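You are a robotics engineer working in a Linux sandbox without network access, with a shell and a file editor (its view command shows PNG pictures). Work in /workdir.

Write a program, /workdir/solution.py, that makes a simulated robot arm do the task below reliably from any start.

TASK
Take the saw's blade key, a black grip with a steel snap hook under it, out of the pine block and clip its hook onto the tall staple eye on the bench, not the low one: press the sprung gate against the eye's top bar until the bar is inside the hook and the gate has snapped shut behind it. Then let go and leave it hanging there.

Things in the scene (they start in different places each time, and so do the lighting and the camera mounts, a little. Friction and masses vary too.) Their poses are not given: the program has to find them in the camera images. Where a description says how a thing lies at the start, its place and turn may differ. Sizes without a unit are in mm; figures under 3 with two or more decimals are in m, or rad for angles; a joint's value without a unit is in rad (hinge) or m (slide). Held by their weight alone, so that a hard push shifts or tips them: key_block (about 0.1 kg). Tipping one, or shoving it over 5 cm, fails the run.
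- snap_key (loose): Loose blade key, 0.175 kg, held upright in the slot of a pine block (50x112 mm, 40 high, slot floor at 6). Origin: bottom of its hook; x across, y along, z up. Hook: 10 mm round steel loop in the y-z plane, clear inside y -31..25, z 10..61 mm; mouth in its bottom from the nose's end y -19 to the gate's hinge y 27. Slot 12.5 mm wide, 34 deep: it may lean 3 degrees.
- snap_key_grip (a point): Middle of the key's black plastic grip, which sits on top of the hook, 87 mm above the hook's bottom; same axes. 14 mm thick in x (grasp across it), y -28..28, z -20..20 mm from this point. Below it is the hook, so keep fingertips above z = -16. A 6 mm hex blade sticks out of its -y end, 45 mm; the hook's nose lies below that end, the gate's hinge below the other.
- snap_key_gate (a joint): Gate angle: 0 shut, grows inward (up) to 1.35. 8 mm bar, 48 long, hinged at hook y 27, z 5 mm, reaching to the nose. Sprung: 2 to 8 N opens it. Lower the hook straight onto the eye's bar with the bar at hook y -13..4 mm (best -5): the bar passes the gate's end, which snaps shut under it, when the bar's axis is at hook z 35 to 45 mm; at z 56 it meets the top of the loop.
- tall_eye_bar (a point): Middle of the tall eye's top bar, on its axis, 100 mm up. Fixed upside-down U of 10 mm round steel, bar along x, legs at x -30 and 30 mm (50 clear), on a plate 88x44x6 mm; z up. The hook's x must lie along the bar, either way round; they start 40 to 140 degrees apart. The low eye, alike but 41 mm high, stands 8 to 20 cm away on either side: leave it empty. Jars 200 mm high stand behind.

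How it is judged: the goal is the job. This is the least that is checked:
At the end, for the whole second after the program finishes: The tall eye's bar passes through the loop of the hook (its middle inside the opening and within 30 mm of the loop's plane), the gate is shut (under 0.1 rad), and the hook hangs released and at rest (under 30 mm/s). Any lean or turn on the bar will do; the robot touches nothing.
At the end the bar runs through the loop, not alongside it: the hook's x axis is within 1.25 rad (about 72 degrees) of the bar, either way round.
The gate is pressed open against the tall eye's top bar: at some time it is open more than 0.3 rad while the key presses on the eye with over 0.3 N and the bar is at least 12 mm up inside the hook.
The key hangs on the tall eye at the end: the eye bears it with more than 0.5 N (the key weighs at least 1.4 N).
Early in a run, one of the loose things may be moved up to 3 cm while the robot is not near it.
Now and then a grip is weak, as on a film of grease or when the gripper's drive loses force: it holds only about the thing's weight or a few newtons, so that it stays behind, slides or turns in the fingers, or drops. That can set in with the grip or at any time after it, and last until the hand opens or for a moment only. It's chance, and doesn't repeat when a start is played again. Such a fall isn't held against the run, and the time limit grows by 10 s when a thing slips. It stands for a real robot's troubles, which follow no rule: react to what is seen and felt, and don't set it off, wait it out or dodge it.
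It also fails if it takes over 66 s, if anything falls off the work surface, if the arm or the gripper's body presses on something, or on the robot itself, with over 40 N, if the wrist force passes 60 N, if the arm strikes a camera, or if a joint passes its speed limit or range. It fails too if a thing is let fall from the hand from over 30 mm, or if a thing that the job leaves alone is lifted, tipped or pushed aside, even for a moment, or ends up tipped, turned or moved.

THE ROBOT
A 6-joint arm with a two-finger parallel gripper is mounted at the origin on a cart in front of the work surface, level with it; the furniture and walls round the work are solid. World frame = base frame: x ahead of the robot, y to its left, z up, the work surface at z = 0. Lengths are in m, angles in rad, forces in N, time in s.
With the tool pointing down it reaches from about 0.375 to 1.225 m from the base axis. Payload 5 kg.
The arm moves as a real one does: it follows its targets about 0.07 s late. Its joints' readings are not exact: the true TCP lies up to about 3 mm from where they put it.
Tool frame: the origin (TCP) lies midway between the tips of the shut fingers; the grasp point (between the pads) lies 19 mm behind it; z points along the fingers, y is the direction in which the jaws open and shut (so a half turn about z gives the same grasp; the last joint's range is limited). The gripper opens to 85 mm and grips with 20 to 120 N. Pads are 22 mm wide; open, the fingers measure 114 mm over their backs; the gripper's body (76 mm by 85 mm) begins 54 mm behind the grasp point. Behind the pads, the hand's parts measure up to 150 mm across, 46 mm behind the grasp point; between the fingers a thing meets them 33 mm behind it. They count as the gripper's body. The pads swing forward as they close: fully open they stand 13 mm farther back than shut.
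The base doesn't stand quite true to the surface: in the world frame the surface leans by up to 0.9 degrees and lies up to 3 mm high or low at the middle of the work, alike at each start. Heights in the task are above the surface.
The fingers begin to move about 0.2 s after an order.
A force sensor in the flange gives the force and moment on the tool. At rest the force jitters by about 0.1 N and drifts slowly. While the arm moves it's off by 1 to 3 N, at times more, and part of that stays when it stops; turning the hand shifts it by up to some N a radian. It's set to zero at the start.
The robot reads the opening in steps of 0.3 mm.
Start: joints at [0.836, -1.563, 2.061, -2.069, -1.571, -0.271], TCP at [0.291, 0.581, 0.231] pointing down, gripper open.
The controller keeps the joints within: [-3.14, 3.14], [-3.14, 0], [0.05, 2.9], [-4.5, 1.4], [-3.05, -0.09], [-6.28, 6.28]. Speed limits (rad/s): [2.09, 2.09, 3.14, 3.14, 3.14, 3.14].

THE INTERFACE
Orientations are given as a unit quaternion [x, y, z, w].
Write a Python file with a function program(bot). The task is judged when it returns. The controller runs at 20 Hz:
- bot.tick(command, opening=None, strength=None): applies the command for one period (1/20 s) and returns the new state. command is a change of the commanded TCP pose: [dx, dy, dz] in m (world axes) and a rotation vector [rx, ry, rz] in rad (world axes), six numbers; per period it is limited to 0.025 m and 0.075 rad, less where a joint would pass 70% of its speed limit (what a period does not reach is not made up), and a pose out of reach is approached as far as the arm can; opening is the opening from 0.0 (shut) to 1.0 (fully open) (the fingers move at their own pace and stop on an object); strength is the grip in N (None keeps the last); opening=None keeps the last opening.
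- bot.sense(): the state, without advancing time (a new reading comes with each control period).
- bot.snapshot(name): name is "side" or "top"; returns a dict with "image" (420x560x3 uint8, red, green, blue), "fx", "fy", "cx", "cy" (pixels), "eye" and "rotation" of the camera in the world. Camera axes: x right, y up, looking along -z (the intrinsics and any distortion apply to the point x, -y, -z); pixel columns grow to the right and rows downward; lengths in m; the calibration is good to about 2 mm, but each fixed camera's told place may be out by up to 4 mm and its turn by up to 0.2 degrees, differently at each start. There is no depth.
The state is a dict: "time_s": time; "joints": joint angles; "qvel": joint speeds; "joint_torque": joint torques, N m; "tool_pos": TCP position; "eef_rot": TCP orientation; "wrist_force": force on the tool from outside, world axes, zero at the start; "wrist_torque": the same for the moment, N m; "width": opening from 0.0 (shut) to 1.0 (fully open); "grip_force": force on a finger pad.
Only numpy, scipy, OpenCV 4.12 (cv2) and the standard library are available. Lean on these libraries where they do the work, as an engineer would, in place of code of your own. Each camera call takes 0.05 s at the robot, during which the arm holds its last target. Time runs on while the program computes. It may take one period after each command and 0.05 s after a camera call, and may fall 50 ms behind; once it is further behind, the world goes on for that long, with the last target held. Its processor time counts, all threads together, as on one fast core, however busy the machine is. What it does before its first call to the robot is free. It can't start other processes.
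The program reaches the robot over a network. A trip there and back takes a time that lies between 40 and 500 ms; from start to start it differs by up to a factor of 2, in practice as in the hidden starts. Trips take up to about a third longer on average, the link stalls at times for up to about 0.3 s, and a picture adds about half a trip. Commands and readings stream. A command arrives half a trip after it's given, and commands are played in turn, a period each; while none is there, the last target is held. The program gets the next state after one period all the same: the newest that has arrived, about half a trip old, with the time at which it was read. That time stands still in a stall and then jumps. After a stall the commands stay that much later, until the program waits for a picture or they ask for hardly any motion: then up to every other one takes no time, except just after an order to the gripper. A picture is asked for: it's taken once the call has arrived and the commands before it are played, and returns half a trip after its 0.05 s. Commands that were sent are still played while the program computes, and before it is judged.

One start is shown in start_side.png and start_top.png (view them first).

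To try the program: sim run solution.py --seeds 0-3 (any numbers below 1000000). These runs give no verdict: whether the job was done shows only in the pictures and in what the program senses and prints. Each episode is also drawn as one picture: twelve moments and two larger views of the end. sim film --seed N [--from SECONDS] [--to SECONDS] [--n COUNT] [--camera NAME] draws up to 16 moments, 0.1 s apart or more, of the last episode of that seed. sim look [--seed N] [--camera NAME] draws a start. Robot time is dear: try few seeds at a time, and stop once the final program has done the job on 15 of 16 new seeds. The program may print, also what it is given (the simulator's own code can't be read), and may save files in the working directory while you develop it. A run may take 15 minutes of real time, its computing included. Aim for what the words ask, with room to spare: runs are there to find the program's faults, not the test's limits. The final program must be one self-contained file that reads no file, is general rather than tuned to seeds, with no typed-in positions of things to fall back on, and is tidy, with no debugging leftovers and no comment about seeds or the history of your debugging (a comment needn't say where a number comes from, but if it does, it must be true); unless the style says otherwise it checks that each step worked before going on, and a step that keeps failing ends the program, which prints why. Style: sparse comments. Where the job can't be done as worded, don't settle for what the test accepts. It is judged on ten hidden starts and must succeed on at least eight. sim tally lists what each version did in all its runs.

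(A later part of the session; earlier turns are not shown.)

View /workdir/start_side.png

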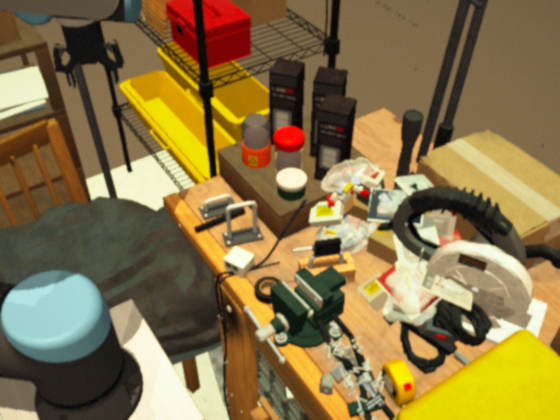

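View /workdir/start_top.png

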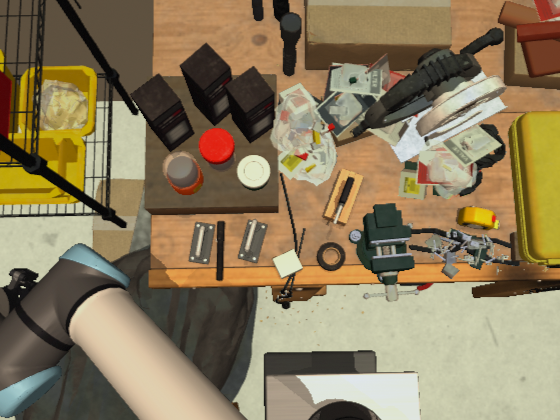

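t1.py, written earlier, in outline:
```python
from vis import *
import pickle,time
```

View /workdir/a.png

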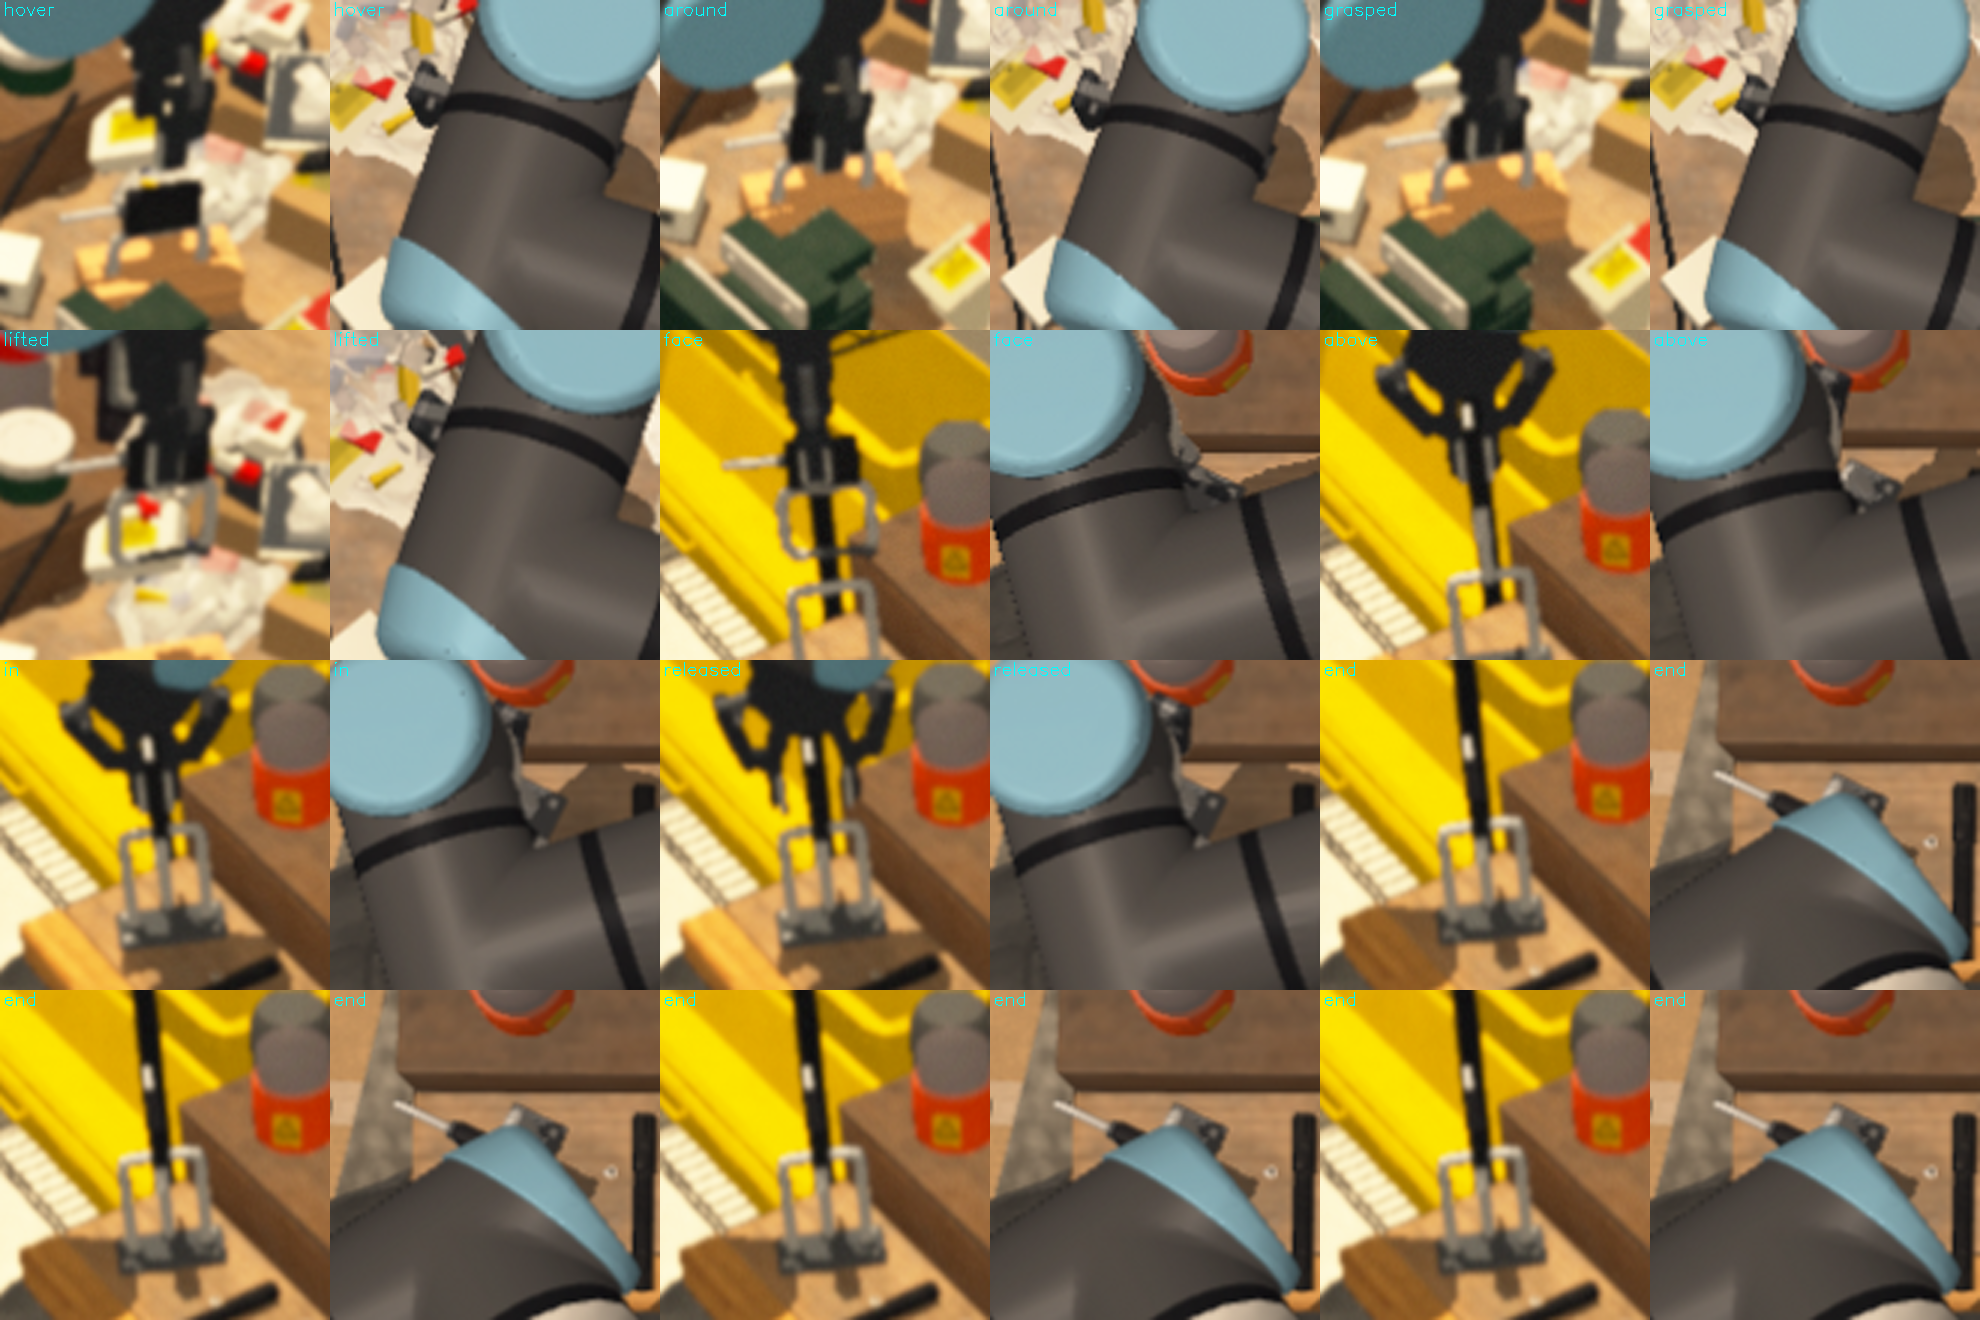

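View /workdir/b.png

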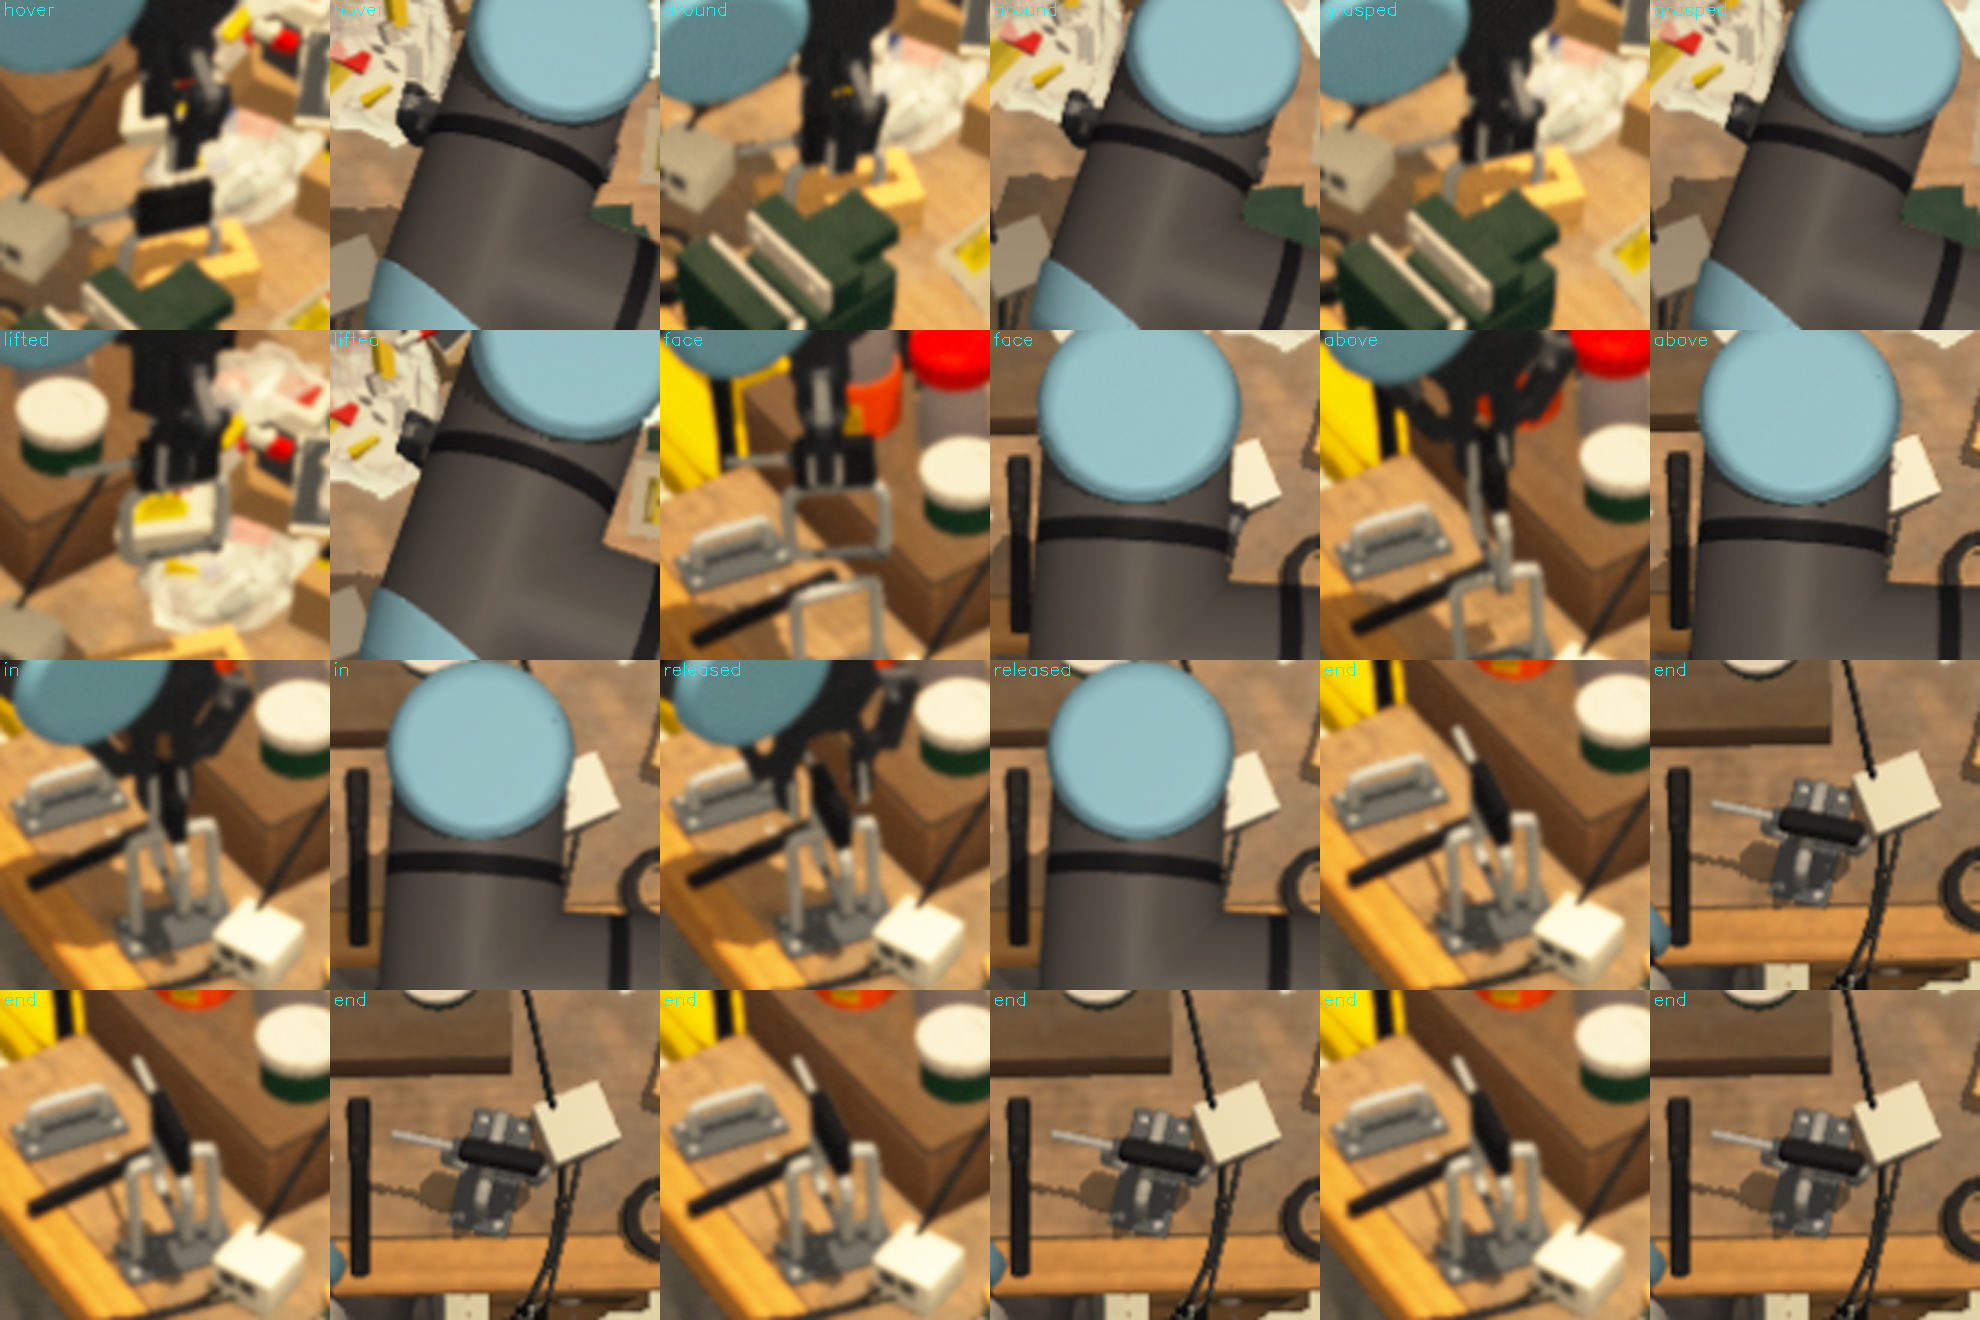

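```bash
cd /workdir; cat > t3.py <<'E'
from t1 import *
HOOK=chain([(0,y,z-87) for y,z in [(-24,5),(-29,5),(-36,12),(-36,54),(-24,66),(22,66),(30,58),(30,9)]],5)
M={"rods":[BLADE,rod((0,25,-82),(0,-19,-82),4)]+HOOK,"legs":[],"solids":[box(7,28,20,2.5)]}
rows=[]
for f in ('logs/1_997.pkl','logs/0_520.pkl'):
    L=pickle.load(open(f,'rb')); row=[]
    for d in L['shots']:
        if d['tag'] in('face','lifted'):
            v=View(d['side']); R=Rot.from_quat(d['rot'])*Rot.from_euler('x',np.pi).inv()*yawed(-np.pi/2)
            pos=d['pos']-R.apply([0,-.004,-.011])
            c=outline(M,v,pos,R)
            p,s=maximise(lambda p:match(v,c,pos,R,p[:,None,:]),[6,6]); print(d['tag'],p,s)
            row+=[draw(v,M,pos,R,p,S=7,W=34),draw(v,dict(M,rods=[],solids=[box(1,1,1)*1.5+(0,-.01,-.035)]),pos,R,p,S=7,W=34)]
    rows.append(np.hstack(row))
cv2.imwrite('z.png',np.vstack(rows)[...,::-1])
E
python3 t3.py
```

View /workdir/z.png

```text
lifted [-1.03986006  0.5962389 ] 0.4546099603176117
face [-0.63404802  1.04535285] 0.5463560223579407
lifted [2.35622875 0.43470669] 0.452588826417923
face [2.60993275 1.06594542] 0.4090571403503418
```

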